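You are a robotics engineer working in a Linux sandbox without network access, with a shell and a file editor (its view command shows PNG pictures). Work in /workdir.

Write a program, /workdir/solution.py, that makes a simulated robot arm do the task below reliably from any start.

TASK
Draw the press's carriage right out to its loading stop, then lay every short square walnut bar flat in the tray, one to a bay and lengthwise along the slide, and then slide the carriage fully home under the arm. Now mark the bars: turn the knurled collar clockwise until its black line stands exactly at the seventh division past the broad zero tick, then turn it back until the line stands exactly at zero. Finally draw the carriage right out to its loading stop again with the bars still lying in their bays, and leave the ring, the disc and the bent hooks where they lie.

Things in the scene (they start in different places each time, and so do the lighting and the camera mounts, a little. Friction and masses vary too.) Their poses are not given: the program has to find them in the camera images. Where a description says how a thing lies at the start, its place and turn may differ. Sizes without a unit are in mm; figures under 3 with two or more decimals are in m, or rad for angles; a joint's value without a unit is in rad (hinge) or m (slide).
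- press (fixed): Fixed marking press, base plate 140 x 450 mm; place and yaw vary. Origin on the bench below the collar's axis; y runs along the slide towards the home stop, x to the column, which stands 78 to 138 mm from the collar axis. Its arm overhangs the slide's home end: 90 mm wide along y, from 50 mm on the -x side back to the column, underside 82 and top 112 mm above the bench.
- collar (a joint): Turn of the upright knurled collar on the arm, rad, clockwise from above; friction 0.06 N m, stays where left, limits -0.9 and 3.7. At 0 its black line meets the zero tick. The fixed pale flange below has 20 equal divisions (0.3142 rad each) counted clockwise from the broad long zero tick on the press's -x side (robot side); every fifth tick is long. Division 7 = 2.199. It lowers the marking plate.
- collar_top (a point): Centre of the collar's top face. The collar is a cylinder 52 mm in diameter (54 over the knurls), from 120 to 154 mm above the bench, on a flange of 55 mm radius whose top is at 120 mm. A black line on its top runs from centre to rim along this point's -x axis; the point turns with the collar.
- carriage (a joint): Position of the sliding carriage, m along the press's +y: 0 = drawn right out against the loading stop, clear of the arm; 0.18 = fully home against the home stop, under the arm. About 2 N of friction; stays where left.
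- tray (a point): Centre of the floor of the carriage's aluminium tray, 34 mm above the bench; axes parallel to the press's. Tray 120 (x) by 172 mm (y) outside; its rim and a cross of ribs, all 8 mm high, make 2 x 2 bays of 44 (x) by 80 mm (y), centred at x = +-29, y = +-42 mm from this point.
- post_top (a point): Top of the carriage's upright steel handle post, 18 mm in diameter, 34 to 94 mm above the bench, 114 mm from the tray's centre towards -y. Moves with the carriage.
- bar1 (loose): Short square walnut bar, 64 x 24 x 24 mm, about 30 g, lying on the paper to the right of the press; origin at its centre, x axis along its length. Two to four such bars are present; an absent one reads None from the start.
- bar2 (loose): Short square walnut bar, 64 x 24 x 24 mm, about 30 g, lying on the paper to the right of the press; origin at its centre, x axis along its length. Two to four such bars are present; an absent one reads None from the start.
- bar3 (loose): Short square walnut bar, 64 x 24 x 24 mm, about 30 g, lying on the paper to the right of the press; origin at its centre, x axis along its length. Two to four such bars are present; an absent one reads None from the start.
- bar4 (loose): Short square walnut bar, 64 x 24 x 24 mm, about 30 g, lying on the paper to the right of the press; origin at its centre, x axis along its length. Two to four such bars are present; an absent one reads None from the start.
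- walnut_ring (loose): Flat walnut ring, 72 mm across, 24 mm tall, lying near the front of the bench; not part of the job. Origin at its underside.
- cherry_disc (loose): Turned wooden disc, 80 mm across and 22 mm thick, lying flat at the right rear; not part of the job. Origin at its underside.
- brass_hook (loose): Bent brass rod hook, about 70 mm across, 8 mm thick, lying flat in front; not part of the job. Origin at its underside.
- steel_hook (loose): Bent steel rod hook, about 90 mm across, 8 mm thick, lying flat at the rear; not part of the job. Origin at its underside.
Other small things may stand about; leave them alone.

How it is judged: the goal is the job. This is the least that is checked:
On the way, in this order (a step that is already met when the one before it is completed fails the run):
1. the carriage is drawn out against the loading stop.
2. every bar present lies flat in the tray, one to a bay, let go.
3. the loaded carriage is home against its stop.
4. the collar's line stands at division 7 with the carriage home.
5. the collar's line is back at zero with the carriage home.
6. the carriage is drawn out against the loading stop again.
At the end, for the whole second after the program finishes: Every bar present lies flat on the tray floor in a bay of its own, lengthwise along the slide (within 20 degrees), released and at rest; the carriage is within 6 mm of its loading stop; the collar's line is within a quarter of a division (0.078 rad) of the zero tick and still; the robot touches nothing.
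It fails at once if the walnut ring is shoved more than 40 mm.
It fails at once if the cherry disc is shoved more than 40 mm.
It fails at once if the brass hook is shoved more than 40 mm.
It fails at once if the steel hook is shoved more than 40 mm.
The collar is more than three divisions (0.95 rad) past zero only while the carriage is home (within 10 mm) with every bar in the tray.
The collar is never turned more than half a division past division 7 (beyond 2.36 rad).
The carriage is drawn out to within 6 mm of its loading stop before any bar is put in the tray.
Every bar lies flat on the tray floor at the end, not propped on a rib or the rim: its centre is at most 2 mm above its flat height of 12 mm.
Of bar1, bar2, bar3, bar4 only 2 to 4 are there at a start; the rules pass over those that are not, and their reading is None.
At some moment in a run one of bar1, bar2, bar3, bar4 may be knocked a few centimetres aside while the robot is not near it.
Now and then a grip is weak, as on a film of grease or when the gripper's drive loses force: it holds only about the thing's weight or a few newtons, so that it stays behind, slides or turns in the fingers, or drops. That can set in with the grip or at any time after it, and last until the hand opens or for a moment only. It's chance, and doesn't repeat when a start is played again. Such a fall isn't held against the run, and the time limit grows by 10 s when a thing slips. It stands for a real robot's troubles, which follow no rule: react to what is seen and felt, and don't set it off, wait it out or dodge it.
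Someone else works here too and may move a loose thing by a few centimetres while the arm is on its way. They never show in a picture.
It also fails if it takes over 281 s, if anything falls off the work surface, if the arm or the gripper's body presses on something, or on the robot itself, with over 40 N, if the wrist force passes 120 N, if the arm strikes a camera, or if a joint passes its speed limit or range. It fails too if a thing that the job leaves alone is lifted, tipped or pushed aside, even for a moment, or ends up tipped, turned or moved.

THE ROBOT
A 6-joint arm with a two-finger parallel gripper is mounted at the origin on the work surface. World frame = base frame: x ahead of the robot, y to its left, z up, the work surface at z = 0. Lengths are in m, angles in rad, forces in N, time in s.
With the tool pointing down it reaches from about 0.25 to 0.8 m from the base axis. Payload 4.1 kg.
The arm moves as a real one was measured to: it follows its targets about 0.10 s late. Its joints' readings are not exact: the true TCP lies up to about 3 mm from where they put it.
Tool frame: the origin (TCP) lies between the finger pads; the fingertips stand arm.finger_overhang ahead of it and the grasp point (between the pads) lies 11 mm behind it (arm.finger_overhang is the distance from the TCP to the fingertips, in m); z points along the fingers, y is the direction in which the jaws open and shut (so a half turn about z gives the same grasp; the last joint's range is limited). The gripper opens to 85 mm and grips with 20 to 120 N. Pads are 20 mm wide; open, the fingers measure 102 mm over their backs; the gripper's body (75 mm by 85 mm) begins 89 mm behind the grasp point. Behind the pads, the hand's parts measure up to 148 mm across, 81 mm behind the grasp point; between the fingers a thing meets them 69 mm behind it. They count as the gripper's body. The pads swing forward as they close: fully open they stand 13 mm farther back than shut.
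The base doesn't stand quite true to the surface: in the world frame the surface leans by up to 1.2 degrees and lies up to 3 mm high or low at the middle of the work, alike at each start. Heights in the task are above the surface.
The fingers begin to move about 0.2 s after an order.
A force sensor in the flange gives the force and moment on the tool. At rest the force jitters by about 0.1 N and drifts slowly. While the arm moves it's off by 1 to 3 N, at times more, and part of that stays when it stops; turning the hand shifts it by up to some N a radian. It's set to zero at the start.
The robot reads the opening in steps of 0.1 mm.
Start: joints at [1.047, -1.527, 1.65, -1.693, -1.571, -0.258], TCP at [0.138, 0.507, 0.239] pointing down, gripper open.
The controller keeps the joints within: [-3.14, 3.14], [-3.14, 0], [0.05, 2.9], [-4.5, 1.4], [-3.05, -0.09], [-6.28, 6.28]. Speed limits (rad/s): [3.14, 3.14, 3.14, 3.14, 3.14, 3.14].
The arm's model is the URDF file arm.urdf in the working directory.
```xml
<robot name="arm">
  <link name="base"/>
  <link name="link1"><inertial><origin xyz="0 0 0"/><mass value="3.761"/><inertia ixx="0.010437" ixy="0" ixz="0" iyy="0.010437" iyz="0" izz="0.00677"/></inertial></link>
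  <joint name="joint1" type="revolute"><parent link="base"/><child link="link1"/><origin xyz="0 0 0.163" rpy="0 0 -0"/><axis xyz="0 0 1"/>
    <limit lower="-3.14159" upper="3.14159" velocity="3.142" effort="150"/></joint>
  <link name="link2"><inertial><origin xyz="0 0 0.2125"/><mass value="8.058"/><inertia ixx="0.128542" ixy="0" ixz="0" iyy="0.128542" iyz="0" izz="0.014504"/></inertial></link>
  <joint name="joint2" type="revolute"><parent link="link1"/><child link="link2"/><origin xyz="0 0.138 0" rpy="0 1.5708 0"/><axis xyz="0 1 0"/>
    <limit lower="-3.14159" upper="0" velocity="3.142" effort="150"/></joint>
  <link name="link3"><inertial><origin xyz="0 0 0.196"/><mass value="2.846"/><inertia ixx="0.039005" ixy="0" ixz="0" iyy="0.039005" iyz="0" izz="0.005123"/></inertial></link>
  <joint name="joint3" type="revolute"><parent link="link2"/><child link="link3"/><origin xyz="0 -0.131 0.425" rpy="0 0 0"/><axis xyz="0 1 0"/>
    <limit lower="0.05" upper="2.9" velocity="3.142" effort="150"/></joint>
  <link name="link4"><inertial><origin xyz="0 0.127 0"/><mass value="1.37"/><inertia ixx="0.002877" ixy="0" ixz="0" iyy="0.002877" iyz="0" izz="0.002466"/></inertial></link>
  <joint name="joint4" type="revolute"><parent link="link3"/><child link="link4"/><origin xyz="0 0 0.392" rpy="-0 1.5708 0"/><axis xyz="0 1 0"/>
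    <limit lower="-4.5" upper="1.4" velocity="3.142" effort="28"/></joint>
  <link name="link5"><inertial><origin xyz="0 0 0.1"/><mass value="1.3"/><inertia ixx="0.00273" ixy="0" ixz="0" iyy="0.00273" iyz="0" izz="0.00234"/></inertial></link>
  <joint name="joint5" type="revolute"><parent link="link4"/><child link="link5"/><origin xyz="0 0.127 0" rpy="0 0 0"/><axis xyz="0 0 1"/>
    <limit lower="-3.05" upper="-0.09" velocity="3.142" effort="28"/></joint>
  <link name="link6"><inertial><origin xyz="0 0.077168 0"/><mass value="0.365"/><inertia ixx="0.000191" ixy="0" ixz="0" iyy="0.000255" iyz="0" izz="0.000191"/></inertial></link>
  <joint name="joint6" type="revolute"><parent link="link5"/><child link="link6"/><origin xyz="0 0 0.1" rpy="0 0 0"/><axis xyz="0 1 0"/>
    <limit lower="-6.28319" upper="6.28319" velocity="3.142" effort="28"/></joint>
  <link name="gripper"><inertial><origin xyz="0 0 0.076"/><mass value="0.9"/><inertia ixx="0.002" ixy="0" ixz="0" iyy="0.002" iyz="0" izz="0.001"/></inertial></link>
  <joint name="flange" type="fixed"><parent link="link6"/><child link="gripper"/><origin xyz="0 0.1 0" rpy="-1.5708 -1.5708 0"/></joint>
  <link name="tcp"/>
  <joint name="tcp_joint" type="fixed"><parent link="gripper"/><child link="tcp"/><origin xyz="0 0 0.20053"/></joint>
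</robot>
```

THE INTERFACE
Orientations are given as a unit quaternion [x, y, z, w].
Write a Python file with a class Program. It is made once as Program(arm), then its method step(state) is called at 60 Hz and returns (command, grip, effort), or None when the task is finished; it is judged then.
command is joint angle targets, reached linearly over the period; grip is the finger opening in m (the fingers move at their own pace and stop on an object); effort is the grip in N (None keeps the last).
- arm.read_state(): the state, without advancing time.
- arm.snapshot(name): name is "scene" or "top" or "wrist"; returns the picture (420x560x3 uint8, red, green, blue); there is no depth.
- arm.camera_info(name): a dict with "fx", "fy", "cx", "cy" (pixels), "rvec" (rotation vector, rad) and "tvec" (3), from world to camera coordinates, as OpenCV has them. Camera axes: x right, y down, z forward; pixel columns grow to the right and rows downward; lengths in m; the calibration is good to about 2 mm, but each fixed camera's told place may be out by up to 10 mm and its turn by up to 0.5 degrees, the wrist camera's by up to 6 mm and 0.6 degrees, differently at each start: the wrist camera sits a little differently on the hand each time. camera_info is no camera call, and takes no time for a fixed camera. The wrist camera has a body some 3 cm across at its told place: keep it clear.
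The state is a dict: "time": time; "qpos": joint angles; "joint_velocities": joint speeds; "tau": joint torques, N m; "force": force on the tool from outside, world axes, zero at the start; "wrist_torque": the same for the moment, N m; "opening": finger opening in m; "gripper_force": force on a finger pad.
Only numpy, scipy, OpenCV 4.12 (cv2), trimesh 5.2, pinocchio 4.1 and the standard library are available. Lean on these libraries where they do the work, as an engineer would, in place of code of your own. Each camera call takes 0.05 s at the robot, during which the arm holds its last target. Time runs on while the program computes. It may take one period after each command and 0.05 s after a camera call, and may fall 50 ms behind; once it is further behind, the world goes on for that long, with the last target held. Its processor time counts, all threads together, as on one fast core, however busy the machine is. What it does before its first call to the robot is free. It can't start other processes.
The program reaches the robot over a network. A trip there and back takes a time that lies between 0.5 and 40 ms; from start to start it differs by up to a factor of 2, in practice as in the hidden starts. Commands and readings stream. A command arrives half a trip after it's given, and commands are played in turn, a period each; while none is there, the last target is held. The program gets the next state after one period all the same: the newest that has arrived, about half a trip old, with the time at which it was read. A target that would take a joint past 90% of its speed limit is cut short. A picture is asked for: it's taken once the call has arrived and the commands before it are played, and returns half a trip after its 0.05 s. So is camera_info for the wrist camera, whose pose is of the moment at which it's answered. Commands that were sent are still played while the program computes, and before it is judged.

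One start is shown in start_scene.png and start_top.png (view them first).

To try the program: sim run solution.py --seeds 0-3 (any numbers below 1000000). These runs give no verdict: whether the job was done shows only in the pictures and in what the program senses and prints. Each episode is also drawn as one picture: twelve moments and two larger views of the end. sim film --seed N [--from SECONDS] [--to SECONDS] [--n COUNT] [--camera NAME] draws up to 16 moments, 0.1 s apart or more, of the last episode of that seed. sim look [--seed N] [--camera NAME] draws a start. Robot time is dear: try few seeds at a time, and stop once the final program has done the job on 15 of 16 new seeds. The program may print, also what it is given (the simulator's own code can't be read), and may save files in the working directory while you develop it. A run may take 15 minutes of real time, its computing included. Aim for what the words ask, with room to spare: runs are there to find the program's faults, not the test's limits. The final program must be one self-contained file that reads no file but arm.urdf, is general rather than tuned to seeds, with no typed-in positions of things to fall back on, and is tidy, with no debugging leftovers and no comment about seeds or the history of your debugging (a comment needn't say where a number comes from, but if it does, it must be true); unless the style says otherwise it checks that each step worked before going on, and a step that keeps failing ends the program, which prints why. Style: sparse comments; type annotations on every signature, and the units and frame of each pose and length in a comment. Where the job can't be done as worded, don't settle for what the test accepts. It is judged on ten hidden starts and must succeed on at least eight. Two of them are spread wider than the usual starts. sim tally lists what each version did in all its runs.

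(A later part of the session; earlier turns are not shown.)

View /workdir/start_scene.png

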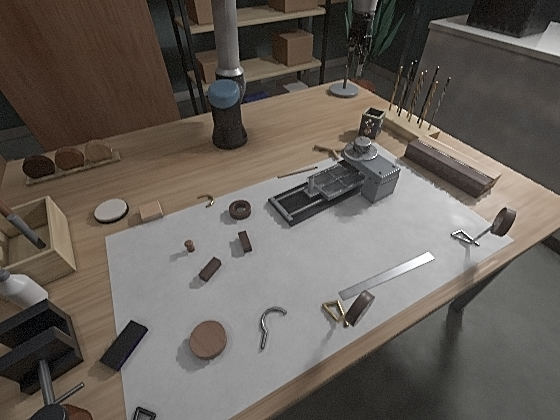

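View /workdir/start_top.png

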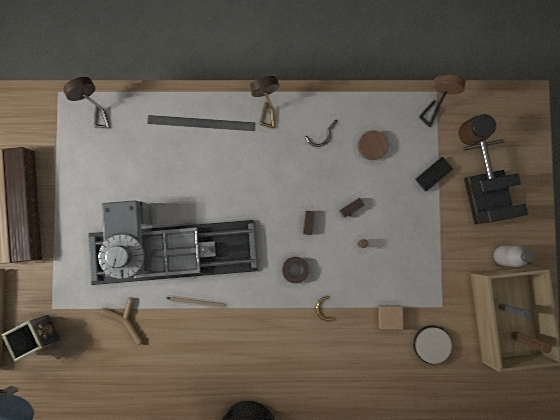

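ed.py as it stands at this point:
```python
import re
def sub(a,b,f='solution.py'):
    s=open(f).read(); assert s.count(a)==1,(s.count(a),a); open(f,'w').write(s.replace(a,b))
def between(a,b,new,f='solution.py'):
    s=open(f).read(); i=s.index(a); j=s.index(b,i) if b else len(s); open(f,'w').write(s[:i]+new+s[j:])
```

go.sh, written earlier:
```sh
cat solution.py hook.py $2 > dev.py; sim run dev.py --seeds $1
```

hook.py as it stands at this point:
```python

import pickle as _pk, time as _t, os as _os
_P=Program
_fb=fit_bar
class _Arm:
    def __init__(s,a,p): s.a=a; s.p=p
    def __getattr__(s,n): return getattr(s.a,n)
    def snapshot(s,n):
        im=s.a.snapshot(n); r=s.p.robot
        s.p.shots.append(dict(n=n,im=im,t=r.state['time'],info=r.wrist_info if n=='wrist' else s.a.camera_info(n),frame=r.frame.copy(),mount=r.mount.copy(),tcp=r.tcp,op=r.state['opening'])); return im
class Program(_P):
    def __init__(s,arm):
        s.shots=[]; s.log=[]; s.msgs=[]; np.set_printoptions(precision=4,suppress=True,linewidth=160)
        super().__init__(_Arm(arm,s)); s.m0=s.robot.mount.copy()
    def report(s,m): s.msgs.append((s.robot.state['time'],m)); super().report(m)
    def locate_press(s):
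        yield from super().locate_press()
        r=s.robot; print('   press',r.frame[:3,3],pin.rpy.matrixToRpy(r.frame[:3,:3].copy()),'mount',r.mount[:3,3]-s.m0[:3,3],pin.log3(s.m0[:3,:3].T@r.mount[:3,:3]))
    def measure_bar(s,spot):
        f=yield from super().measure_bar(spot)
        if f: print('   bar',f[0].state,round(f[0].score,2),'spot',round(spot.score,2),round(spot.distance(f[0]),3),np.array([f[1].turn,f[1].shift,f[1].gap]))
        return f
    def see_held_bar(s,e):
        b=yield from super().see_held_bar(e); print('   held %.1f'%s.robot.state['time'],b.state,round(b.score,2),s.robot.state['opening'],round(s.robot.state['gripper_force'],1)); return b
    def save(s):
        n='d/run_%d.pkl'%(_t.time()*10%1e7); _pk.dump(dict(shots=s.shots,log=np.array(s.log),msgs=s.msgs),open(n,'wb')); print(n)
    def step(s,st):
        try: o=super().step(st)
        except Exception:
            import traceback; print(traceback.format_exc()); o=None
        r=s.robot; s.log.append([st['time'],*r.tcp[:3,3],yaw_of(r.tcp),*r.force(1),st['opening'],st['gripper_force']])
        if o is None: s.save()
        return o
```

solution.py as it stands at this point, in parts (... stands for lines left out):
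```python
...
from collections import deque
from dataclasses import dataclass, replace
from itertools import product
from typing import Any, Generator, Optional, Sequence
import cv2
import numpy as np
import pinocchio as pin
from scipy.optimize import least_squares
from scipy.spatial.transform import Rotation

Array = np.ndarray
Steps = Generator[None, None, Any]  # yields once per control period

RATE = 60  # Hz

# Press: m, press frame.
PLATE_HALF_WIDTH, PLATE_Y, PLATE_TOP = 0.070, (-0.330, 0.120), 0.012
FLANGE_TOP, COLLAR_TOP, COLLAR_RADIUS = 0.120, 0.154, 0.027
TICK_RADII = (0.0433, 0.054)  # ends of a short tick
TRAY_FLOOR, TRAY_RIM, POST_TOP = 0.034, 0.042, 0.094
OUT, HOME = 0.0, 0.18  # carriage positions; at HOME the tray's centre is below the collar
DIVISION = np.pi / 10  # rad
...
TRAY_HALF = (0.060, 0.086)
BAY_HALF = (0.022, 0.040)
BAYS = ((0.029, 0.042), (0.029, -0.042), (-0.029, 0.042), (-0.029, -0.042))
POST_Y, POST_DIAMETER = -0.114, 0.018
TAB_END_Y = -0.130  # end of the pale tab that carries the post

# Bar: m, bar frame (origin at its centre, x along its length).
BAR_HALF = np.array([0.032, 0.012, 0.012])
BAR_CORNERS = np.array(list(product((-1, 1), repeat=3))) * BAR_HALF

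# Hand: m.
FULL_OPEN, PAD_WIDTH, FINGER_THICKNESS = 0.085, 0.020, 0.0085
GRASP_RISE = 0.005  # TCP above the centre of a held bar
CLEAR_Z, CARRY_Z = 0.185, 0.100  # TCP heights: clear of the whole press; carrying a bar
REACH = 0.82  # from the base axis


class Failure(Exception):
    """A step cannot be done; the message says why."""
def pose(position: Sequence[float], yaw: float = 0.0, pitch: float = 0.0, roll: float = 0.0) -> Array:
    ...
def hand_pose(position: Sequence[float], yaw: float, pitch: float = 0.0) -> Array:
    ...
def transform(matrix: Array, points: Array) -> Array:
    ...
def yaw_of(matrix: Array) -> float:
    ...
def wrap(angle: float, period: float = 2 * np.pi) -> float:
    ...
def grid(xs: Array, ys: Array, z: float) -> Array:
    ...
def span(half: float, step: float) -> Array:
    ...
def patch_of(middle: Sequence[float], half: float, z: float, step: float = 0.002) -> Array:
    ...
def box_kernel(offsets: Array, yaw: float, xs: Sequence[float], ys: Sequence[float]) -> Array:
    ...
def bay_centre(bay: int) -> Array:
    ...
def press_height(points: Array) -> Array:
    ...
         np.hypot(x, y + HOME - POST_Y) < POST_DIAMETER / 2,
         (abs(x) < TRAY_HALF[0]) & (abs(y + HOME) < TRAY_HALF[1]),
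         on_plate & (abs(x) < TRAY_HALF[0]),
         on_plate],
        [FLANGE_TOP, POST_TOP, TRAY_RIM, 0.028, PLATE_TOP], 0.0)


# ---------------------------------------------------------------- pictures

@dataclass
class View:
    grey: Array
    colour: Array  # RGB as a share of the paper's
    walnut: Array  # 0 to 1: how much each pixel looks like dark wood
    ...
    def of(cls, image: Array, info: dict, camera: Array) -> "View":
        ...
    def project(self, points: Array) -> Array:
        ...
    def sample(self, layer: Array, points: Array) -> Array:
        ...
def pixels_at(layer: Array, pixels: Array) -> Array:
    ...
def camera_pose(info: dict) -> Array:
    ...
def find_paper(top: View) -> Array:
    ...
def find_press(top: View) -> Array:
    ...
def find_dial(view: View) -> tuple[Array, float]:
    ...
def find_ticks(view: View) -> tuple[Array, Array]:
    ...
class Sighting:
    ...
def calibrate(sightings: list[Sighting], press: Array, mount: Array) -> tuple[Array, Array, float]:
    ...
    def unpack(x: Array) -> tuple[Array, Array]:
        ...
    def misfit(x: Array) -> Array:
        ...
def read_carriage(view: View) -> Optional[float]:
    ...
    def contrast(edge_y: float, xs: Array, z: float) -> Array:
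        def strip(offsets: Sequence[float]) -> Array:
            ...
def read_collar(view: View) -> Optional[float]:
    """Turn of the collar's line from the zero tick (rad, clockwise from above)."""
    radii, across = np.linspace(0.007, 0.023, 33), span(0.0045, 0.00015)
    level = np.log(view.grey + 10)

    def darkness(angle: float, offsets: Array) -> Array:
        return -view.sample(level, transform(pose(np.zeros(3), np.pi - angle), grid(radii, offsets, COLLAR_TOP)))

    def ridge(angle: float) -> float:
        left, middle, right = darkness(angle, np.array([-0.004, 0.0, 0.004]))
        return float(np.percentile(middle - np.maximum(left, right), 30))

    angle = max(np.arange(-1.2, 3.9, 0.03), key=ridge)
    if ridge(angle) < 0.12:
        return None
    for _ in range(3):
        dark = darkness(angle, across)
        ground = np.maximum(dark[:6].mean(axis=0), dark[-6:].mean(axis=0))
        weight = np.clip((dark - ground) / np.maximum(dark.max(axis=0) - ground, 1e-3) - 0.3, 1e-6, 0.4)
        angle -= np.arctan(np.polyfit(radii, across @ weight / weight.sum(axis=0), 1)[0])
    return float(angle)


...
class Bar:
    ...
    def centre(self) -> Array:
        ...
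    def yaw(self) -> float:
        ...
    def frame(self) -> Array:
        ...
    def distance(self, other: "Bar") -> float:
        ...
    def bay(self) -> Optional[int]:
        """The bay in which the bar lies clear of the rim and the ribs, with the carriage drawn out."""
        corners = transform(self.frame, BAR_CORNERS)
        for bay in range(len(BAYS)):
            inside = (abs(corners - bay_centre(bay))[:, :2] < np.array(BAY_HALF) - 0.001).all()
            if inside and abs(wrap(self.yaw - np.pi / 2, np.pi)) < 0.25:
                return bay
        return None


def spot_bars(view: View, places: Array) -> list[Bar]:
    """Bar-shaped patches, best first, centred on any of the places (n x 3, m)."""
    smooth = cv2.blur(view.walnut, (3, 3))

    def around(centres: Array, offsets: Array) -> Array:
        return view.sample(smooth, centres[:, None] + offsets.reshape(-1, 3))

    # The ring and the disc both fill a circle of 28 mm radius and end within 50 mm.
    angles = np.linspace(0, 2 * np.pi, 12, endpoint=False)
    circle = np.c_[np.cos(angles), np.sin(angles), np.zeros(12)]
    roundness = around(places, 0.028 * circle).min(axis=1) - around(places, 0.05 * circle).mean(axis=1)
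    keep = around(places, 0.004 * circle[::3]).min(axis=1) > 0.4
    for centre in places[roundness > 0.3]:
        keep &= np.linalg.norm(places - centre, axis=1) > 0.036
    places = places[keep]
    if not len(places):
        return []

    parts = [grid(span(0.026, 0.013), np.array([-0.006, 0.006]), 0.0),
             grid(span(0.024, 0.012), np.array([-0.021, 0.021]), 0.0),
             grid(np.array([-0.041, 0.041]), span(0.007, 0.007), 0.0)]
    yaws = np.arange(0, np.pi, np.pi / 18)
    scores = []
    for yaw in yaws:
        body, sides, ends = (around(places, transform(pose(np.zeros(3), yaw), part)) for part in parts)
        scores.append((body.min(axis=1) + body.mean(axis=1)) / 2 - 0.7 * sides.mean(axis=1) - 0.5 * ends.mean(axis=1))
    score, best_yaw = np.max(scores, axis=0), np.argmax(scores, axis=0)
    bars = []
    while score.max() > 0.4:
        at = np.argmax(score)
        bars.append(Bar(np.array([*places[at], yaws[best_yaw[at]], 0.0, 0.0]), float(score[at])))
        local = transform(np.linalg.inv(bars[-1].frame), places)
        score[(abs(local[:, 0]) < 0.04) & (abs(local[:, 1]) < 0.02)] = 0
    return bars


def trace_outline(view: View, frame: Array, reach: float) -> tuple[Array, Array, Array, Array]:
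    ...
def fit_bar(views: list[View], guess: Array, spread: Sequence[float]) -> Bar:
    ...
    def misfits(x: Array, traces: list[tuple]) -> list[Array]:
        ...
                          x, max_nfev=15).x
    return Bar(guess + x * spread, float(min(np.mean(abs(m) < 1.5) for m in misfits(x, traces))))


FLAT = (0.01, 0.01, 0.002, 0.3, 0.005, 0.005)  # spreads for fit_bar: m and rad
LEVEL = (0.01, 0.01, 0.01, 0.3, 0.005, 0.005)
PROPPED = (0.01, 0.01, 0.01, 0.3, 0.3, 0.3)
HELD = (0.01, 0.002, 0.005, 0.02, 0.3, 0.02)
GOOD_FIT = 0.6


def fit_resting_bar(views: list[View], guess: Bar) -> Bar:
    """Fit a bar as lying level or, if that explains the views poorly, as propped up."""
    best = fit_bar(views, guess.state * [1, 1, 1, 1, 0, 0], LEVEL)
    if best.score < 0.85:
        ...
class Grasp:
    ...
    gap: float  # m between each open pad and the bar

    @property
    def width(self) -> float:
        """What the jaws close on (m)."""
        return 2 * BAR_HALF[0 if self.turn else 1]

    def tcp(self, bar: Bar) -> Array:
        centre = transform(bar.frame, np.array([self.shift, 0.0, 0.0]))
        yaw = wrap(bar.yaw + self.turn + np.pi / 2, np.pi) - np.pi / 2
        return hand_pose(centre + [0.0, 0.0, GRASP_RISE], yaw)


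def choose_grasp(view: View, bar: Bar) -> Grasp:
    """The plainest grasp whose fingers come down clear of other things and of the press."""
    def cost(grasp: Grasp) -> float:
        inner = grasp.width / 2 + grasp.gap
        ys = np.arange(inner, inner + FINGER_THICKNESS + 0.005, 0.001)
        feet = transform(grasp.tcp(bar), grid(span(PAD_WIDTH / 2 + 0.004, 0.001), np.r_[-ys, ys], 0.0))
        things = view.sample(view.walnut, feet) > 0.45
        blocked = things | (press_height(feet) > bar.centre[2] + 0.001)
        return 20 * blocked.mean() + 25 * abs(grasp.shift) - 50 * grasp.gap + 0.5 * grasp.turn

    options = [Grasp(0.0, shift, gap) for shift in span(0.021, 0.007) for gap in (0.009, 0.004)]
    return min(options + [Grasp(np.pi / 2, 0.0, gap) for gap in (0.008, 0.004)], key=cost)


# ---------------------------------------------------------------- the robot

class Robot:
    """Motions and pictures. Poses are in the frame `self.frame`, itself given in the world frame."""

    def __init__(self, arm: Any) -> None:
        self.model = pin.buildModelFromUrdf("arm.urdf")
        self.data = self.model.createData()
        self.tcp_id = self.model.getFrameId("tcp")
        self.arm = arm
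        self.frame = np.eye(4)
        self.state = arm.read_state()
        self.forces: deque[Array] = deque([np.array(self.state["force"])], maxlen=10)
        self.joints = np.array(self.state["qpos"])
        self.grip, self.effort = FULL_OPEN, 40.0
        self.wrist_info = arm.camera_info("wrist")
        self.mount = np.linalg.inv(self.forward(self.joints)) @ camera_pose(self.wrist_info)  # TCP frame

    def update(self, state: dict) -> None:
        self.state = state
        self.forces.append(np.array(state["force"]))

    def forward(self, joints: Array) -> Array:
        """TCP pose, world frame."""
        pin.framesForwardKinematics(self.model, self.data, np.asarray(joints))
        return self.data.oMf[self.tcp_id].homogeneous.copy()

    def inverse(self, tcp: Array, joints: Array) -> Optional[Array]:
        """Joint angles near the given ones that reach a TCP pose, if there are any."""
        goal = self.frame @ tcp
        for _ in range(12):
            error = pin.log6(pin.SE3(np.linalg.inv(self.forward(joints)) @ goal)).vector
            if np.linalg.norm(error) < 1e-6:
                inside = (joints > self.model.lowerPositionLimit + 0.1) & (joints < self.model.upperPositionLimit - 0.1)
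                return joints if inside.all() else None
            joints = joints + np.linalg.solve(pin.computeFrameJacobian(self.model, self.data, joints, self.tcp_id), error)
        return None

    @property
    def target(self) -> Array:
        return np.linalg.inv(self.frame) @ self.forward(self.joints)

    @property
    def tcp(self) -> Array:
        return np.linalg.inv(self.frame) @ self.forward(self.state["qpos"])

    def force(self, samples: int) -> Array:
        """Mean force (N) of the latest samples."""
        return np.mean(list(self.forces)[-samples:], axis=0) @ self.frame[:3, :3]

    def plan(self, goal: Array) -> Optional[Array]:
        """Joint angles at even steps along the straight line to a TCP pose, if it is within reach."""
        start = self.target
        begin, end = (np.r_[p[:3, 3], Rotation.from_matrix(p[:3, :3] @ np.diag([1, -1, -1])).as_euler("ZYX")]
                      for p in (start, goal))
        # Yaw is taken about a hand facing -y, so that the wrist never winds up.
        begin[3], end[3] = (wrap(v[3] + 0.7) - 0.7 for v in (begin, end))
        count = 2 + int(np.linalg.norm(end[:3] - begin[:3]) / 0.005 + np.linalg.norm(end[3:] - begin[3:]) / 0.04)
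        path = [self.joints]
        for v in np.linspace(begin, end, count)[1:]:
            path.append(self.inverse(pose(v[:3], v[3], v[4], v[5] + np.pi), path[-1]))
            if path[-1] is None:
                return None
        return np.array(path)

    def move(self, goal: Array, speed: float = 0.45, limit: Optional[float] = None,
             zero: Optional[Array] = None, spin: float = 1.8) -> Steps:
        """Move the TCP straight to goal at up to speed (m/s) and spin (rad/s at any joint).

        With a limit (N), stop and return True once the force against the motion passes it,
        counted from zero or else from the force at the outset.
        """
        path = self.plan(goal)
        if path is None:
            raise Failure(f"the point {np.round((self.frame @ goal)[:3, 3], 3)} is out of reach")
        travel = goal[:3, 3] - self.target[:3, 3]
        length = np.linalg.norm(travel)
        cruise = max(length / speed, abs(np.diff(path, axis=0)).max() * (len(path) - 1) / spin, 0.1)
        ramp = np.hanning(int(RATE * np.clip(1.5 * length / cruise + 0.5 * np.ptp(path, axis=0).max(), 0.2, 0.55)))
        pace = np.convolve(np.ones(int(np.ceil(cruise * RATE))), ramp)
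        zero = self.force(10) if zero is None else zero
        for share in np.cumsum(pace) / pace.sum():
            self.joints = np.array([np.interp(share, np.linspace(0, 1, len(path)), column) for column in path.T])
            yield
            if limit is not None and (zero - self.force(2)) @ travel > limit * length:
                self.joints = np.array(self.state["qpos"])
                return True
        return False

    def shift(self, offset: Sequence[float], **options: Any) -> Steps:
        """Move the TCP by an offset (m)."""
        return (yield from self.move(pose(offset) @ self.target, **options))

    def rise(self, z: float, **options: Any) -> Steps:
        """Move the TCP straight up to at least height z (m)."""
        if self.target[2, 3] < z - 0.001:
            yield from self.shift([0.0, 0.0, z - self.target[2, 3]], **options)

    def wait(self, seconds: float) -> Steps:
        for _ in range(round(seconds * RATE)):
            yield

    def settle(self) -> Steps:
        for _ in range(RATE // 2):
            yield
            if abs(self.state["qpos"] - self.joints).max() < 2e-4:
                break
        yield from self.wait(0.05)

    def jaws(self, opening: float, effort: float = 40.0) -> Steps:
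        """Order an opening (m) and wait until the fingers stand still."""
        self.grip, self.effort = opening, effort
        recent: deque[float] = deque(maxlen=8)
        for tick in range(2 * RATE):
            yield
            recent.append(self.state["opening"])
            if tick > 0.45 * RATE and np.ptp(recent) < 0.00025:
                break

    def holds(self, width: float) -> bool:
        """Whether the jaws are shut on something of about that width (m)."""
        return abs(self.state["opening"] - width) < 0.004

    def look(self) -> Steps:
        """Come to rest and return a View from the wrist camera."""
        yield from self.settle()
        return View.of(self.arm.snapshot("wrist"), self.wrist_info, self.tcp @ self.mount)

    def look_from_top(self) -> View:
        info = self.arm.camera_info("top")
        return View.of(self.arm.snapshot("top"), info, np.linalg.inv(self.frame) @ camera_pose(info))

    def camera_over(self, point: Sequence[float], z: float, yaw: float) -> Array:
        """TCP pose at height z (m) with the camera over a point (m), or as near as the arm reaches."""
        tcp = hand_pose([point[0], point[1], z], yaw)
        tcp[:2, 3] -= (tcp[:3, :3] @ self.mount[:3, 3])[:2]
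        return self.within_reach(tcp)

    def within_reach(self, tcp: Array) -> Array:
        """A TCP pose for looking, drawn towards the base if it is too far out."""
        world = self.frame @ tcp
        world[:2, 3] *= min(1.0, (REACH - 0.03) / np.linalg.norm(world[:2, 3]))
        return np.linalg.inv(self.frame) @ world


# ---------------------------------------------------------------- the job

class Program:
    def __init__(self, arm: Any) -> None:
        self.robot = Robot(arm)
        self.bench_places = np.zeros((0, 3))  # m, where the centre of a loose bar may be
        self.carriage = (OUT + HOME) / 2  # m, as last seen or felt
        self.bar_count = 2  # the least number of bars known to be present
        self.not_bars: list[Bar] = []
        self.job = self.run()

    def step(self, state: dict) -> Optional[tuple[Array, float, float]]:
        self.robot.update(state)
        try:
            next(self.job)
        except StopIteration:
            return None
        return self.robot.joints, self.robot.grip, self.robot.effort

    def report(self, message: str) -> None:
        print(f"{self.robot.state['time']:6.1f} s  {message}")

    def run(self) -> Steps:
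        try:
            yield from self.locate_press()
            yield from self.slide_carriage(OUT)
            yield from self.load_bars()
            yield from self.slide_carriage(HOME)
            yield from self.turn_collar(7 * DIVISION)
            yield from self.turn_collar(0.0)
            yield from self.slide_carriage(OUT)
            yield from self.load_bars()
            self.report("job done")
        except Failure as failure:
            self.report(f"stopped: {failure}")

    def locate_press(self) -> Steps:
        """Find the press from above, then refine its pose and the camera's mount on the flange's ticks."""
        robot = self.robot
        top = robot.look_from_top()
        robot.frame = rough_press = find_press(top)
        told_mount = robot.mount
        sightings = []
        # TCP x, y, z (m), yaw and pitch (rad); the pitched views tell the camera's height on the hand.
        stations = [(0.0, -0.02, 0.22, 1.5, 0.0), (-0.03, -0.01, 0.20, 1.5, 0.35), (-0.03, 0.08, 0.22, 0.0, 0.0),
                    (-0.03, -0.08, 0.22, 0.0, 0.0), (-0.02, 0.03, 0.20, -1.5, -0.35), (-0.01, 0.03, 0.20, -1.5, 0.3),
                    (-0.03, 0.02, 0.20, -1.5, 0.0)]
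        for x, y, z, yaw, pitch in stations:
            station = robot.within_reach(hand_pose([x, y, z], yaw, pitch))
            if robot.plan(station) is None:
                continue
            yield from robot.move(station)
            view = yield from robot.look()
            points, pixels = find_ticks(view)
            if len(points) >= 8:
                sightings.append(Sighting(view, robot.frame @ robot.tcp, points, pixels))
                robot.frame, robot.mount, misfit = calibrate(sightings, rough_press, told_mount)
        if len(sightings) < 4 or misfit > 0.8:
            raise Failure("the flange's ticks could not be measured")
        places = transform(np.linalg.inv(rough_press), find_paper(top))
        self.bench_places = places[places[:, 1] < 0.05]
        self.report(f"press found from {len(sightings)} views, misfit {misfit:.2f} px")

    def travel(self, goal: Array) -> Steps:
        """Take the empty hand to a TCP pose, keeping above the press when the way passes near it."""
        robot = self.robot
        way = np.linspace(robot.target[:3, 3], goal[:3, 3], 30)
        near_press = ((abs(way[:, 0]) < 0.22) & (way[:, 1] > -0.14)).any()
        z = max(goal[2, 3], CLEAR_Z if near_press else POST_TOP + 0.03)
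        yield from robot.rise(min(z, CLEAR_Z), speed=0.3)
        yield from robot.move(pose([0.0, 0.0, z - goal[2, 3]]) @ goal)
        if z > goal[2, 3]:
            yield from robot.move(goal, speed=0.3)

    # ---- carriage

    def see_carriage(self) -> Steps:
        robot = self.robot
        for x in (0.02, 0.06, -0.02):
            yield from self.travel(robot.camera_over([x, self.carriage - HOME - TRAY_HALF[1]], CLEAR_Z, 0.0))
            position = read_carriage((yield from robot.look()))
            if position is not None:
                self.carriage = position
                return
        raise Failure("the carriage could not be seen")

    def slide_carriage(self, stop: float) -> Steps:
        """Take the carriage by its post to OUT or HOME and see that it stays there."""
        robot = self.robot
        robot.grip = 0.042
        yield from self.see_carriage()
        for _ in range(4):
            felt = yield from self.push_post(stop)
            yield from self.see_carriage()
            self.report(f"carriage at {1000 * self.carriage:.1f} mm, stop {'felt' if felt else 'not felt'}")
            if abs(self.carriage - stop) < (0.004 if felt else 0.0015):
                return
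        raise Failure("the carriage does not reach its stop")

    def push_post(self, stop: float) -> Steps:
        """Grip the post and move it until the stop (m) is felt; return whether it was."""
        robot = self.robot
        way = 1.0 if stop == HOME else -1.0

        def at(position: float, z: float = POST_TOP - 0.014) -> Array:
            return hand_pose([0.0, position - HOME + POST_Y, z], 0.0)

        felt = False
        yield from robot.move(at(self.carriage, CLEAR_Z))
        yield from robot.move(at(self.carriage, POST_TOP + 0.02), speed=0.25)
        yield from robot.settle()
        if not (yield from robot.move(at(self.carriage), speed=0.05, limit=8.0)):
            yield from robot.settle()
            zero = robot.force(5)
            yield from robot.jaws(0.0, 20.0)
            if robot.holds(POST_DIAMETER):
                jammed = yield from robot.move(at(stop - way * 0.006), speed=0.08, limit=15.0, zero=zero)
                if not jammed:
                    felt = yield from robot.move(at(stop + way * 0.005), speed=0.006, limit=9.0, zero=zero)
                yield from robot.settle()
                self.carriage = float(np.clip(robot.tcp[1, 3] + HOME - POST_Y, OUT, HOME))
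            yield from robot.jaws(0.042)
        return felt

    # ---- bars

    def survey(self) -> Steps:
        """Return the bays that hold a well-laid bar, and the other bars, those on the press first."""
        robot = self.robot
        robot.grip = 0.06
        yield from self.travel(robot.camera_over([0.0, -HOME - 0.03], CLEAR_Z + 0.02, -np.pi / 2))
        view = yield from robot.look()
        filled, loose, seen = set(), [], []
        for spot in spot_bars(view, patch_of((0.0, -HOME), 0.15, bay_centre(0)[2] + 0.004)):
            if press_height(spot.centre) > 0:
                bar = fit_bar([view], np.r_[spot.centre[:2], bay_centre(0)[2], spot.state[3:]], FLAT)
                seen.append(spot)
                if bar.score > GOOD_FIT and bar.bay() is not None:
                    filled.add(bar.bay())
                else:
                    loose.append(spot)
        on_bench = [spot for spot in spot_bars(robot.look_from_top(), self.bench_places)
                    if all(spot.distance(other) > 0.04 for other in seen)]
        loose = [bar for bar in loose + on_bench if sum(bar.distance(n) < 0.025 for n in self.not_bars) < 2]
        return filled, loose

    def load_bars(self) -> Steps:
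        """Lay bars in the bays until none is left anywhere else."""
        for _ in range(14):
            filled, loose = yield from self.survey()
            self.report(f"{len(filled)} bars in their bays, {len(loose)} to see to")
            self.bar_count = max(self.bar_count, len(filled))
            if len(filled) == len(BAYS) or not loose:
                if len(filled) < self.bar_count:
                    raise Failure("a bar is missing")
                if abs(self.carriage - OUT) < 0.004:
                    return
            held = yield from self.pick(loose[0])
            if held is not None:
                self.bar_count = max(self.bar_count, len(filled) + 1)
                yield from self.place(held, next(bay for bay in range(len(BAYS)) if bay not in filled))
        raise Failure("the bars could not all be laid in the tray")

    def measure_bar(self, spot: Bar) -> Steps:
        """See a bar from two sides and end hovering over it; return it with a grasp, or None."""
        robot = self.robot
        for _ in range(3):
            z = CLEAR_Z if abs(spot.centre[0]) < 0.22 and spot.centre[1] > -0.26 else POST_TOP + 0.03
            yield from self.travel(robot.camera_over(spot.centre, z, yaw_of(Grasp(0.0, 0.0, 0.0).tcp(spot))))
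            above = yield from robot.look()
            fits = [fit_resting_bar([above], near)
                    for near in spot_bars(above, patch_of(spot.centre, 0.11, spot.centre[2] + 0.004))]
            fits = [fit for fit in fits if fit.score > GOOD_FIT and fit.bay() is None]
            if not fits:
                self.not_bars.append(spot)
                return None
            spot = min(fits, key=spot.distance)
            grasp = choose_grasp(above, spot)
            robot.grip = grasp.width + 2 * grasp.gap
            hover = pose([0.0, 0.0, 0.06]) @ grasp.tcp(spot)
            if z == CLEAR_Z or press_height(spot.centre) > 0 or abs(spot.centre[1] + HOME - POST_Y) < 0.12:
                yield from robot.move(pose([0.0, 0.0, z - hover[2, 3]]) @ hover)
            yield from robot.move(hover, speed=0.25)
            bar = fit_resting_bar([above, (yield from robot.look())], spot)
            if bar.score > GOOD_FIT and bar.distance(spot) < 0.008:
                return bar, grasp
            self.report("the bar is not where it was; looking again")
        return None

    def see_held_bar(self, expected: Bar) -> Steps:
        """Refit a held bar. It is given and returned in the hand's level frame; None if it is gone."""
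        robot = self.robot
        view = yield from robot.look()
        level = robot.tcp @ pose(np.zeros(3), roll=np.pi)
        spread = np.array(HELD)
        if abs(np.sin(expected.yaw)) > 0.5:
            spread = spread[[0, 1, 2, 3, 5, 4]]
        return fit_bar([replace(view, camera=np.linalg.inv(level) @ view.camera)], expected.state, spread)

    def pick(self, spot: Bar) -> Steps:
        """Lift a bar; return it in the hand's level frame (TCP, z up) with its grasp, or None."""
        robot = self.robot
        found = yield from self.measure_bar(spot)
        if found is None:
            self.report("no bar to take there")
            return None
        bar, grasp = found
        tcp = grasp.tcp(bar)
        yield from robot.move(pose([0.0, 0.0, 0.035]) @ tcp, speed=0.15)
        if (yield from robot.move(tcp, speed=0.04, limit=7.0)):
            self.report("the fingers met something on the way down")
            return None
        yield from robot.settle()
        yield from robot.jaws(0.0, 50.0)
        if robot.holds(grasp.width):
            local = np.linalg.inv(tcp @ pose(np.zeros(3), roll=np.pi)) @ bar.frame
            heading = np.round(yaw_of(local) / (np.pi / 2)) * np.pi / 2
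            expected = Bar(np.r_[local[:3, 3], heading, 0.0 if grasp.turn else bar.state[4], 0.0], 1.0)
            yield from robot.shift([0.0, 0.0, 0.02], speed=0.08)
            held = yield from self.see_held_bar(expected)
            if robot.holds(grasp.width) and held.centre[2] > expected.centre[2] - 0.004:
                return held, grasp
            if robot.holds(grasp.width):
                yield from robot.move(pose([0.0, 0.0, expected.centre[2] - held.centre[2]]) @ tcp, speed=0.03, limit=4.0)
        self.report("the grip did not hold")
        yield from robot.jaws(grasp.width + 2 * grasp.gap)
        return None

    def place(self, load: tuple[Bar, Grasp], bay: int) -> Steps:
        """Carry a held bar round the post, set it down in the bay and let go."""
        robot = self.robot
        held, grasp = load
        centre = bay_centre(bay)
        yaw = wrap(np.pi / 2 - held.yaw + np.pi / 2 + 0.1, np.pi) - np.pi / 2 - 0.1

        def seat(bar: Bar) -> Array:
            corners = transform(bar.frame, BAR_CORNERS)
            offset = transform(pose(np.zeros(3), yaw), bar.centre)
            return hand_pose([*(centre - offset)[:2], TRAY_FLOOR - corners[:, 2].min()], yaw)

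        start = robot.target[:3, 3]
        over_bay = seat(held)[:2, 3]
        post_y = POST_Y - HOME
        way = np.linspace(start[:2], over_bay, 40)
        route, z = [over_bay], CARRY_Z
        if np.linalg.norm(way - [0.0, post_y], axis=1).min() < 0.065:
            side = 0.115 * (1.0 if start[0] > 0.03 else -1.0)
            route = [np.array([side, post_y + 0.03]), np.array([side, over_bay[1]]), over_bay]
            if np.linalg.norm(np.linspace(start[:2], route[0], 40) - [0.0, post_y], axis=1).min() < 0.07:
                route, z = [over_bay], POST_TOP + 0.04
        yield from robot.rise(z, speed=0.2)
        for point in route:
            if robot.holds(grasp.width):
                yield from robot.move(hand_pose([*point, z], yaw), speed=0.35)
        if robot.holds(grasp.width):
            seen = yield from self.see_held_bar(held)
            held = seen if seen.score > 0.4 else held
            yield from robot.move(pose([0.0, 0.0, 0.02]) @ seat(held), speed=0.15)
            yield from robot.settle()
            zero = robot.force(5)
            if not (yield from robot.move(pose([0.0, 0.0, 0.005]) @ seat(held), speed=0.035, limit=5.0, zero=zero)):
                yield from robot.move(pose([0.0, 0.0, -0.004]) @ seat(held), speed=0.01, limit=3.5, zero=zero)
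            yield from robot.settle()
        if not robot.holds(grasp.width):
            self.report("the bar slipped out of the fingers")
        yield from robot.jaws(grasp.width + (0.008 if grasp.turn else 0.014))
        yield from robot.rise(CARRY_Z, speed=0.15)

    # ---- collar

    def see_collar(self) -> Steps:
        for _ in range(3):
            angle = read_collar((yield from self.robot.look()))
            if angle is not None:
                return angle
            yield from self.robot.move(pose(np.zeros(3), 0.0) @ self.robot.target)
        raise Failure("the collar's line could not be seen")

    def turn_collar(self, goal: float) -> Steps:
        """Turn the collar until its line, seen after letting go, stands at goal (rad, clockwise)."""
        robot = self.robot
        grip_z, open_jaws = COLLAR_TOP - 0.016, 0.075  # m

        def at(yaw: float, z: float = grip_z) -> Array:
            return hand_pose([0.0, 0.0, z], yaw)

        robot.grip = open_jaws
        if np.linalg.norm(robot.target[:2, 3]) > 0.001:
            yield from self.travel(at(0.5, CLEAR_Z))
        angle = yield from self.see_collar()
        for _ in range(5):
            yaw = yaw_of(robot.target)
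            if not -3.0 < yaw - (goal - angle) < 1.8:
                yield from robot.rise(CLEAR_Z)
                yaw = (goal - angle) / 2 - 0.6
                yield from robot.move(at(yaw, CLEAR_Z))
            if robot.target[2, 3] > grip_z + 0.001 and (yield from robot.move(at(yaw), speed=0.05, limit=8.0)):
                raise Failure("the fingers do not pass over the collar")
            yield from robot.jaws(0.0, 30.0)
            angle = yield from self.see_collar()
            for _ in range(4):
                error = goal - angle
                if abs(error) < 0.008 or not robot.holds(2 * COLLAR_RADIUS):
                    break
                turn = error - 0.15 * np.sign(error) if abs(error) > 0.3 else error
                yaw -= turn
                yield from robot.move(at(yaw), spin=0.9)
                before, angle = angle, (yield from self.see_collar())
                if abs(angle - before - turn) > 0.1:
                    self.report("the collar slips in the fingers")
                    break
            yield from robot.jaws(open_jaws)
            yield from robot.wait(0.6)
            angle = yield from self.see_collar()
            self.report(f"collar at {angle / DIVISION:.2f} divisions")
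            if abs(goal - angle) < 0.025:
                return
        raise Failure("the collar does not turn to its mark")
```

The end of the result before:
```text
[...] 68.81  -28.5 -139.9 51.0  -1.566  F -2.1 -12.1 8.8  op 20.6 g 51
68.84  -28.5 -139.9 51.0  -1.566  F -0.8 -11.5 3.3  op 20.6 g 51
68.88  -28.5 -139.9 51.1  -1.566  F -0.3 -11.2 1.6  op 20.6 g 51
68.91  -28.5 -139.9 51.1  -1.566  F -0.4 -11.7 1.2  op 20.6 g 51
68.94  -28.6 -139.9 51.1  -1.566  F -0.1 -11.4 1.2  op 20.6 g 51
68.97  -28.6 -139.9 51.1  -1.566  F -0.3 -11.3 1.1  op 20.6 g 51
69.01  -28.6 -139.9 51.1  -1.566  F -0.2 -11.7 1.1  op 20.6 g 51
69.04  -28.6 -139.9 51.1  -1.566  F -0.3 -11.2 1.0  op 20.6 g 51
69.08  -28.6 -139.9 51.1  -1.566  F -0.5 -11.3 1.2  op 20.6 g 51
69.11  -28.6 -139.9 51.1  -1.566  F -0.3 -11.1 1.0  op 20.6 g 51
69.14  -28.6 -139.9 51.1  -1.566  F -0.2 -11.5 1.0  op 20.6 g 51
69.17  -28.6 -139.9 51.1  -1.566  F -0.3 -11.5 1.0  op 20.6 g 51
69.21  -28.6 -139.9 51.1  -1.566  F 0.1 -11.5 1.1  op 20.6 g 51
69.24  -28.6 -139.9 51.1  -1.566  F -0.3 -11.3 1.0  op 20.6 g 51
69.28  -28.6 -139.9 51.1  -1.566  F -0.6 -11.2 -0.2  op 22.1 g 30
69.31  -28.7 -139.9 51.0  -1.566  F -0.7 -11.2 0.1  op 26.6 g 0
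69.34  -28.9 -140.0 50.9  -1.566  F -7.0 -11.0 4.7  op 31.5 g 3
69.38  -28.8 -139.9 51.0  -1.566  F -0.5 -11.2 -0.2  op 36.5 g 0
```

```bash
cd /workdir; python3 - <<'E'
from ed import *
sub('GRASP_RISE = 0.005  # TCP above the centre of a held bar','GRASP_RISE = 0.006  # TCP above the centre of a held bar\nPOST_OPENING = 0.032')
between('''        """The bay in which the bar lies''','def spot_bars','''        """The bay in which the bar lies flat, with the carriage drawn out."""
        corners = transform(self.frame, BAR_CORNERS)
        # Propped on its side, a bar shows a wider outline; propped on its end, only its place tells.
        room = np.array(BAY_HALF) + [0.0015, -0.001]
        for bay in range(len(BAYS)):
            inside = (abs(corners - bay_centre(bay))[:, :2] < room).all()
            if inside and self.score > 0.72 and abs(wrap(self.yaw - np.pi / 2, np.pi)) < 0.25:
                return bay
        return None

    def lies_at(self, bays: set[int]) -> bool:
        return any((abs(self.centre - bay_centre(bay))[:2] < [0.016, 0.025]).all() for bay in bays)


''')
sub('HELD = (0.01, 0.002, 0.005, 0.02, 0.3, 0.02)\n','')
between('''    def tcp(self, bar''','# ---------------------------------------------------------------- the robot','''    @property
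    def opening(self) -> float:
        return self.width + 2 * self.gap

    def tcp(self, bar: Bar) -> Array:
        """TCP pose on the bar, with the hand facing the -y half of the circle."""
        centre = transform(bar.frame, np.array([self.shift, 0.0, 0.0]))
        yaw = wrap(bar.yaw + self.turn + np.pi / 2, np.pi) - np.pi / 2
        return hand_pose(centre + [0.0, 0.0, GRASP_RISE], yaw)


PLAIN_GRASP = Grasp(0.0, 0.0, 0.009)


def hand_overlap(tcp: Array, opening: float) -> float:
    """How much of the hand behind its pads (0 to 1) is inside the press, at an opening (m)."""
    # Slices of the hand: distance behind the TCP, half thickness and half width, m.
    slices = ((0.028, 0.018, opening / 2 + 0.033), (0.062, 0.022, 0.074), (0.092, 0.043, 0.074))
    points = np.concatenate([transform(tcp, grid(span(x, 0.003), span(y, 0.003), -back)).reshape(-1, 3)
                             for back, x, y in slices])
    return float(np.mean(press_height(points) > points[:, 2]))


def choose_grasp(view: View, bar: Bar) -> Grasp:
    """The plainest grasp whose fingers come down clear of other things and of the press."""
    def cost(grasp: Grasp) -> float:
        tcp = grasp.tcp(bar)
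        ys = grasp.opening / 2 + np.arange(0, FINGER_THICKNESS + 0.005, 0.001)
        feet = transform(tcp, grid(span(PAD_WIDTH / 2 + 0.004, 0.001), np.r_[-ys, ys], 0.0))
        blocked = (view.sample(view.walnut, feet) > 0.45) | (press_height(feet) > bar.centre[2] + 0.001)
        awkwardness = 25 * abs(grasp.shift) - 50 * grasp.gap + 0.5 * grasp.turn
        return 20 * blocked.mean() + 2000 * hand_overlap(tcp, grasp.opening) + awkwardness

    options = [Grasp(0.0, shift, gap) for shift in span(0.021, 0.007) for gap in (0.009, 0.005)]
    return min(options + [Grasp(np.pi / 2, 0.0, gap) for gap in (0.008, 0.004)], key=cost)


''')
sub('''    def jaws(self, opening: float, effort: float = 40.0) -> Steps:
        """Order an opening (m) and wait until the fingers stand still."""
        self.grip, self.effort = opening, effort
''','''    def jaws(self, opening: float) -> Steps:
        """Order an opening (m) and wait until the fingers stand still."""
        self.grip = opening
''')
sub('self.grip, self.effort = FULL_OPEN, 40.0','self.grip = FULL_OPEN')
sub('self.robot.grip, self.robot.effort','self.robot.grip, GRIP_FORCE')
sub('RATE = 60  # Hz','RATE = 60  # Hz\nGRIP_FORCE = 28.0  # N')
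sub('''about that width (m)."""
        return abs(self.state["opening"] - width) < 0.004''','''about that width (m); the pads give a little."""
        return -0.006 < self.state["opening"] - width < 0.003''')
sub('        robot.grip = 0.042\n','        robot.grip = POST_OPENING\n')
sub('robot.jaws(0.042)','robot.jaws(POST_OPENING)')
sub('robot.jaws(0.0, 20.0)','robot.jaws(0.0)')
sub('robot.jaws(0.0, 30.0)','robot.jaws(0.0)')
sub('z: float = POST_TOP - 0.014','z: float = POST_TOP - 0.011')
sub('robot.move(at(self.carriage), speed=0.05, limit=8.0)','robot.move(at(self.carriage), speed=0.035, limit=8.0)')
sub('''        self.not_bars: list[Bar] = []
''','''        self.false_spots: list[Bar] = []  # where a closer look found no bar
''')
between('    def survey','    # ---- collar','''    def survey_tray(self, expected: int) -> Steps:
        """Return the bays that hold a well-laid bar, and any other bars on the press."""
        robot = self.robot
        robot.grip = 0.06
        filled: set[int] = set()
        strays: list[Bar] = []
        for x, y in ((0.0, -0.03), (0.07, 0.0), (-0.07, -0.06)):  # m from the tray; glare differs between them
            yield from self.travel(robot.camera_over([x, y - HOME], CLEAR_Z + 0.02, -np.pi / 2))
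            view = yield from robot.look()
            for spot in spot_bars(view, patch_of((0.0, -HOME), 0.15, bay_centre(0)[2] + 0.004)):
                bay = fit_bar([view], np.r_[spot.centre[:2], bay_centre(0)[2], spot.state[3:]], FLAT).bay()
                if bay is not None:
                    filled.add(bay)
                elif press_height(spot.centre) > 0:
                    strays.append(spot)
            strays = [bar for bar in strays if not bar.lies_at(filled)]
            if not strays and len(filled) >= expected:
                break
        return filled, strays

    def load_bars(self, expected: int) -> Steps:
        """Lay bars in the bays until none is left elsewhere; expected is how many should be in already."""
        robot = self.robot
        press = robot.frame
        robot.frame = press @ pose([0.0, self.carriage - OUT, 0.0])  # true to the tray as it was seen
        for _ in range(14):
            filled, strays = yield from self.survey_tray(expected)
            self.bar_count = max(self.bar_count, len(filled))
            spots = strays + spot_bars(robot.look_from_top(), self.bench_places)
            spots = [spot for spot in spots if not spot.lies_at(filled)
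                     and sum(spot.distance(other) < 0.025 for other in self.false_spots) < (2 if spot.score > 0.7 else 1)]
            self.report(f"bars in their bays: {len(filled)}; places to look at: {len(spots)}")
            if len(filled) == len(BAYS) or not spots:
                robot.frame = press
                if len(filled) < self.bar_count:
                    raise Failure("a bar is missing")
                return
            expected = len(filled)
            found = yield from self.measure_bar(spots[0], filled)
            if found is not None:
                self.bar_count = max(self.bar_count, len(filled) + 1)
                if (yield from self.pick(*found)):
                    expected += yield from self.place(*found, filled)
        raise Failure("the bars could not all be laid in the tray")

    def measure_bar(self, spot: Bar, filled: set[int]) -> Steps:
        """See a bar from two sides and end hovering over it; return it with a grasp, or None."""
        robot = self.robot
        for _ in range(3):
            by_press = abs(spot.centre[0]) < 0.22 and spot.centre[1] > -0.26
            z = CLEAR_Z if by_press else POST_TOP + 0.03
            robot.grip = PLAIN_GRASP.opening
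            yield from self.travel(robot.camera_over(spot.centre, z, yaw_of(PLAIN_GRASP.tcp(spot))))
            above = yield from robot.look()
            rest_z = min(press_height(spot.centre), TRAY_FLOOR + 0.004) + BAR_HALF[2]
            fits = [fit_resting_bar([above], near) for near in spot_bars(above, patch_of(spot.centre, 0.11, rest_z))]
            fits = [fit for fit in fits if fit.score > GOOD_FIT and not fit.lies_at(filled)]
            if not fits:
                self.false_spots.append(spot)
                break
            spot = min(fits, key=spot.distance)
            hover = PLAIN_GRASP.tcp(spot)
            hover[2, 3] = max(spot.centre[2], rest_z) + 0.066
            while hand_overlap(hover, FULL_OPEN) > 0:
                hover[2, 3] += 0.01
            if by_press or spot.centre[1] > -0.42:
                yield from robot.move(pose([0.0, 0.0, z - hover[2, 3]]) @ hover)
            yield from robot.move(hover, speed=0.25)
            bar = fit_resting_bar([above, (yield from robot.look())], spot)
            if bar.score > GOOD_FIT and bar.distance(spot) < 0.008:
                return bar, choose_grasp(above, bar)
            self.report("the bar is not where it was; looking again")
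        self.report("no bar to take there")
        return None

    def pick(self, bar: Bar, grasp: Grasp) -> Steps:
        """Grip a bar from the hover and lift it a little; return whether it came along."""
        robot = self.robot
        tcp = grasp.tcp(bar)
        robot.grip = grasp.opening
        if grasp != PLAIN_GRASP:
            yield from robot.move(pose([0.0, 0.0, robot.target[2, 3] - tcp[2, 3]]) @ tcp)
            yield from robot.jaws(grasp.opening)
        if ((yield from robot.move(pose([0.0, 0.0, 0.025]) @ tcp, speed=0.07, limit=10.0))
                or (yield from robot.move(tcp, speed=0.03, limit=7.0))):
            self.report("the fingers met something on the way down")
            return False
        yield from robot.settle()
        yield from robot.jaws(0.0)
        if robot.holds(grasp.width):
            yield from robot.shift([0.0, 0.0, 0.02], speed=0.07)
            yield from robot.settle()
            if robot.holds(grasp.width):
                return True
        self.report("the grip did not hold")
        yield from robot.jaws(grasp.opening)
        return False

    def place(self, bar: Bar, grasp: Grasp, filled: set[int]) -> Steps:
        """Carry the held bar to a free bay and set it down by touch; return whether it got there."""
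        robot = self.robot
        order = (0, 2, 1, 3) if grasp.turn else (0, 1, 2, 3)  # a hand turned across is wide beside the post
        bay = next(bay for bay in order if bay not in filled)
        heading = np.pi / 2 * np.sign(wrap(bar.yaw - yaw_of(robot.target) - np.pi / 2))
        seat = grasp.tcp(Bar(np.r_[bay_centre(bay), heading, 0.0, 0.0], 1.0))
        if grasp.turn:
            seat = hand_pose(seat[:3, 3], 0.0)

        route = carry_route(robot.target[:3, 3], seat[:3, 3])
        yield from robot.rise(route[0][2], speed=0.2)
        for point in route:
            if robot.holds(grasp.width):
                yield from robot.move(hand_pose(point, yaw_of(seat)), speed=0.35)
        if robot.holds(grasp.width):
            yield from robot.move(pose([0.0, 0.0, 0.035]) @ seat, speed=0.15)
            yield from robot.settle()
            zero = robot.force(5)
            if not (yield from robot.move(pose([0.0, 0.0, 0.004]) @ seat, speed=0.03, limit=5.0, zero=zero)):
                yield from robot.move(pose([0.0, 0.0, -0.004]) @ seat, speed=0.008, limit=3.0, zero=zero)
            yield from robot.shift([0.0, 0.0, 0.0007])
            yield from robot.settle()
        arrived = robot.holds(grasp.width)
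        if not arrived:
            self.report("the bar slipped out of the fingers")
        yield from robot.jaws(grasp.width + (0.008 if grasp.turn else 0.014))
        yield from robot.rise(CARRY_Z, speed=0.15)
        return arrived

''')
sub('''# ---------------------------------------------------------------- pictures''','''def carry_route(start: Array, end: Array) -> list[Array]:
    """TCP waypoints (m) for a held bar: low and round the post where there is room, else over it."""
    post = np.array([0.0, POST_Y - HOME])
    side = 0.115 if start[0] > 0.03 else -0.115
    for corners in ([], [(side, end[1])], [(side, post[1] - 0.04), (side, end[1])]):
        route = [start[:2], *corners, end[:2]]
        way = np.concatenate([np.linspace(a, b, 40) for a, b in zip(route, route[1:])])
        if np.linalg.norm(way - post, axis=1).min() > 0.065:
            return [np.array([*point, CARRY_Z]) for point in route[1:]]
    return [np.array([*end[:2], POST_TOP + 0.045])]


# ---------------------------------------------------------------- pictures''')
sub('''            yield from self.load_bars()
            yield from self.slide_carriage(HOME)''','''            yield from self.load_bars(0)
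            yield from self.slide_carriage(HOME)''')
sub('''            yield from self.load_bars()
''','''            yield from self.load_bars(self.bar_count)
''')
between('''        for _ in range(3):
            angle = read_collar''','    def turn_collar','''        for _ in range(3):
            angle = read_collar((yield from self.robot.look()))
            if angle is not None:
                return angle
        raise Failure("the collar's line could not be seen")

''')
between('    def measure_bar','    def save','''    def measure_bar(s,spot,fl):
        f=yield from super().measure_bar(spot,fl)
        if f: print('   bar',f[0].state,round(f[0].score,2),'spot',round(spot.score,2),round(spot.distance(f[0]),3),np.array([f[1].turn,f[1].shift,f[1].gap]))
        else: print('   nobar',spot)
        return f
    def place(s,*a):
        n=len(s.log); o=yield from super().place(*a); L=np.array(s.log[n:]); print('   lowest z near end %.1f'%(1000*L[-200:,3].min())); return o
''','hook.py')
E
bash go.sh 0-2
```

```text
seed 0: ran (131.47 s, 1.88 s of it while the program computed)
  peaks (forces smoothed over 0.04 s; joint_speed as a share of its limit): {'wrist_N': 71.71, 'joint_speed': 0.57}; upsets: ['bar1 knocked at 56.7 s']
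  printed:
      10.0 s  press found from 7 views, misfit 0.11 px
       press [0.5488 0.3233 0.0028] [ 0.0115  0.001  -0.1132] mount [ 0.0025 -0.0025  0.0031] [0.0017 0.0047 0.0133]
      21.6 s  carriage at -2.0 mm, stop felt
      23.5 s  bars in their bays: 0; places to look at: 5
       bar [ 0.0074 -0.6052  0.0108  0.1783 -0.0011  0.0032] 0.97 spot 0.98 0.003 [0.    0.    0.009]
       lowest z near end 50.4
      39.8 s  bars in their bays: 1; places to look at: 4
       bar [-0.0536 -0.4114  0.013   2.2887 -0.0001  0.0042] 1.0 spot 0.97 0.005 [0.    0.    0.009]
       lowest z near end 52.5
      55.7 s  bars in their bays: 2; places to look at: 3
       bar [ 0.1151 -0.7244  0.0112  1.9546 -0.0006  0.0043] 0.86 spot 0.98 0.003 [0.    0.    0.009]
       lowest z near end 51.6
      72.2 s  bars in their bays: 3; places to look at: 2
       bar [ 0.1015 -0.5135  0.0117  1.7966 -0.0001  0.0049] 0.97 spot 0.97 0.002 [0.    0.    0.009]
       lowest z near end 52.3
      87.6 s  bars in their bays: 4; places to look at: 1
      99.5 s  carriage at 179.5 mm, stop felt
     108.0 s  collar at 6.99 divisions
     115.7 s  collar at -0.02 divisions
     127.9 s  carriage at -2.0 mm, stop felt
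     129.8 s  bars in their bays: 4; places to look at: 1
     129.8 s  job done
    d/run_2178353.pkl
seed 1: ran (138.63 s, 2.1 s of it while the program computed)
  peaks (forces smoothed over 0.04 s; joint_speed as a share of its limit): {'wrist_N': 60.82, 'joint_speed': 0.57}; upsets: ['bar3 knocked at 41.4 s']
  printed:
      10.1 s  press found from 7 views, misfit 0.11 px
       press [0.5354 0.3205 0.0026] [ 0.0091 -0.0002  0.1103] mount [0.0022 0.0039 0.0026] [0.0001 0.     0.0126]
      20.6 s  carriage at -1.5 mm, stop felt
      22.5 s  bars in their bays: 0; places to look at: 4
       bar [-0.0961 -0.8008  0.0101  1.5385 -0.0005  0.0034] 0.84 spot 0.98 0.019 [0.    0.    0.009]
       lowest z near end 51.5
      40.5 s  bars in their bays: 1; places to look at: 4
       bar [ 0.086  -0.5596  0.009   2.9282 -0.001   0.0042] 0.85 spot 0.96 0.018 [0.    0.    0.009]
       lowest z near end 50.3
      57.7 s  bars in their bays: 2; places to look at: 3
       bar [-0.0597 -0.6032  0.0095  0.2452  0.0002 -0.002 ] 0.86 spot 0.95 0.019 [0.    0.    0.009]
       lowest z near end 50.7
      74.8 s  bars in their bays: 3; places to look at: 2
       bar [-0.2643 -0.7117  0.0098  1.614  -0.0629  0.0762] 0.83 spot 0.89 0.019 [ 0.    -0.021  0.005]
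       lowest z near end 49.1
      94.0 s  bars in their bays: 4; places to look at: 1
     105.8 s  carriage at 180.0 mm, stop felt
     115.7 s  collar at 7.03 divisions
     122.6 s  collar at -0.01 divisions
     134.1 s  carriage at -1.5 mm, stop felt
     137.1 s  bars in their bays: 4; places to look at: 1
     137.1 s  job done
    d/run_2178485.pkl
seed 2: ran (134.35 s, 2.57 s of it while the program computed)
  peaks (forces smoothed over 0.04 s; joint_speed as a share of its limit): {'wrist_N': 68.62, 'joint_speed': 0.56}; upsets: ['bar1 was moved 19 mm at 54.8 s', 'bar4 knocked at 55.0 s']
  printed:
      10.1 s  press found from 7 views, misfit 0.13 px
       press [0.5224 0.3079 0.0027] [ 0.0121  0.0018 -0.0954] mount [ 0.0038 -0.      0.0006] [ 0.0006 -0.0066  0.0033]
      21.0 s  carriage at -2.0 mm, stop felt
      22.9 s  bars in their bays: 0; places to look at: 5
       bar [-0.0428 -0.4662  0.0128  2.4783 -0.0012  0.0037] 0.92 spot 0.96 0.005 [0.    0.    0.009]
       lowest z near end 56.2
      38.0 s  bars in their bays: 1; places to look at: 4
       bar [ 0.0917 -0.4286  0.0106  1.1047 -0.0005  0.0036] 0.94 spot 0.95 0.008 [0.    0.    0.009]
       lowest z near end 50.7
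      53.0 s  bars in their bays: 2; places to look at: 3
       bar [ 0.1257 -0.7404  0.0122  0.849  -0.0002  0.0004] 1.0 spot 0.95 0.013 [0.    0.    0.009]
       lowest z near end 52.2
      71.7 s  bars in their bays: 3; places to look at: 1
       bar [ 0.0018 -0.5862  0.0118  1.2899 -0.0006  0.0029] 0.84 spot 0.94 0.009 [0.    0.    0.009]
       lowest z near end 51.7
      89.1 s  bars in their bays: 4; places to look at: 0
     100.8 s  carriage at 179.5 mm, stop felt
     109.5 s  collar at 7.02 divisions
     116.3 s  collar at -0.03 divisions
     128.5 s  carriage at -2.0 mm, stop felt
     132.7 s  bars in their bays: 4; places to look at: 0
     132.7 s  job done
    d/run_2178443.pkl
seed 0 drawn, picture: /workdir/pics/film_7_0.png
seed 1 drawn, picture: /workdir/pics/film_7_1.png
seed 2 drawn, picture: /workdir/pics/film_7_2.png
3 run
```

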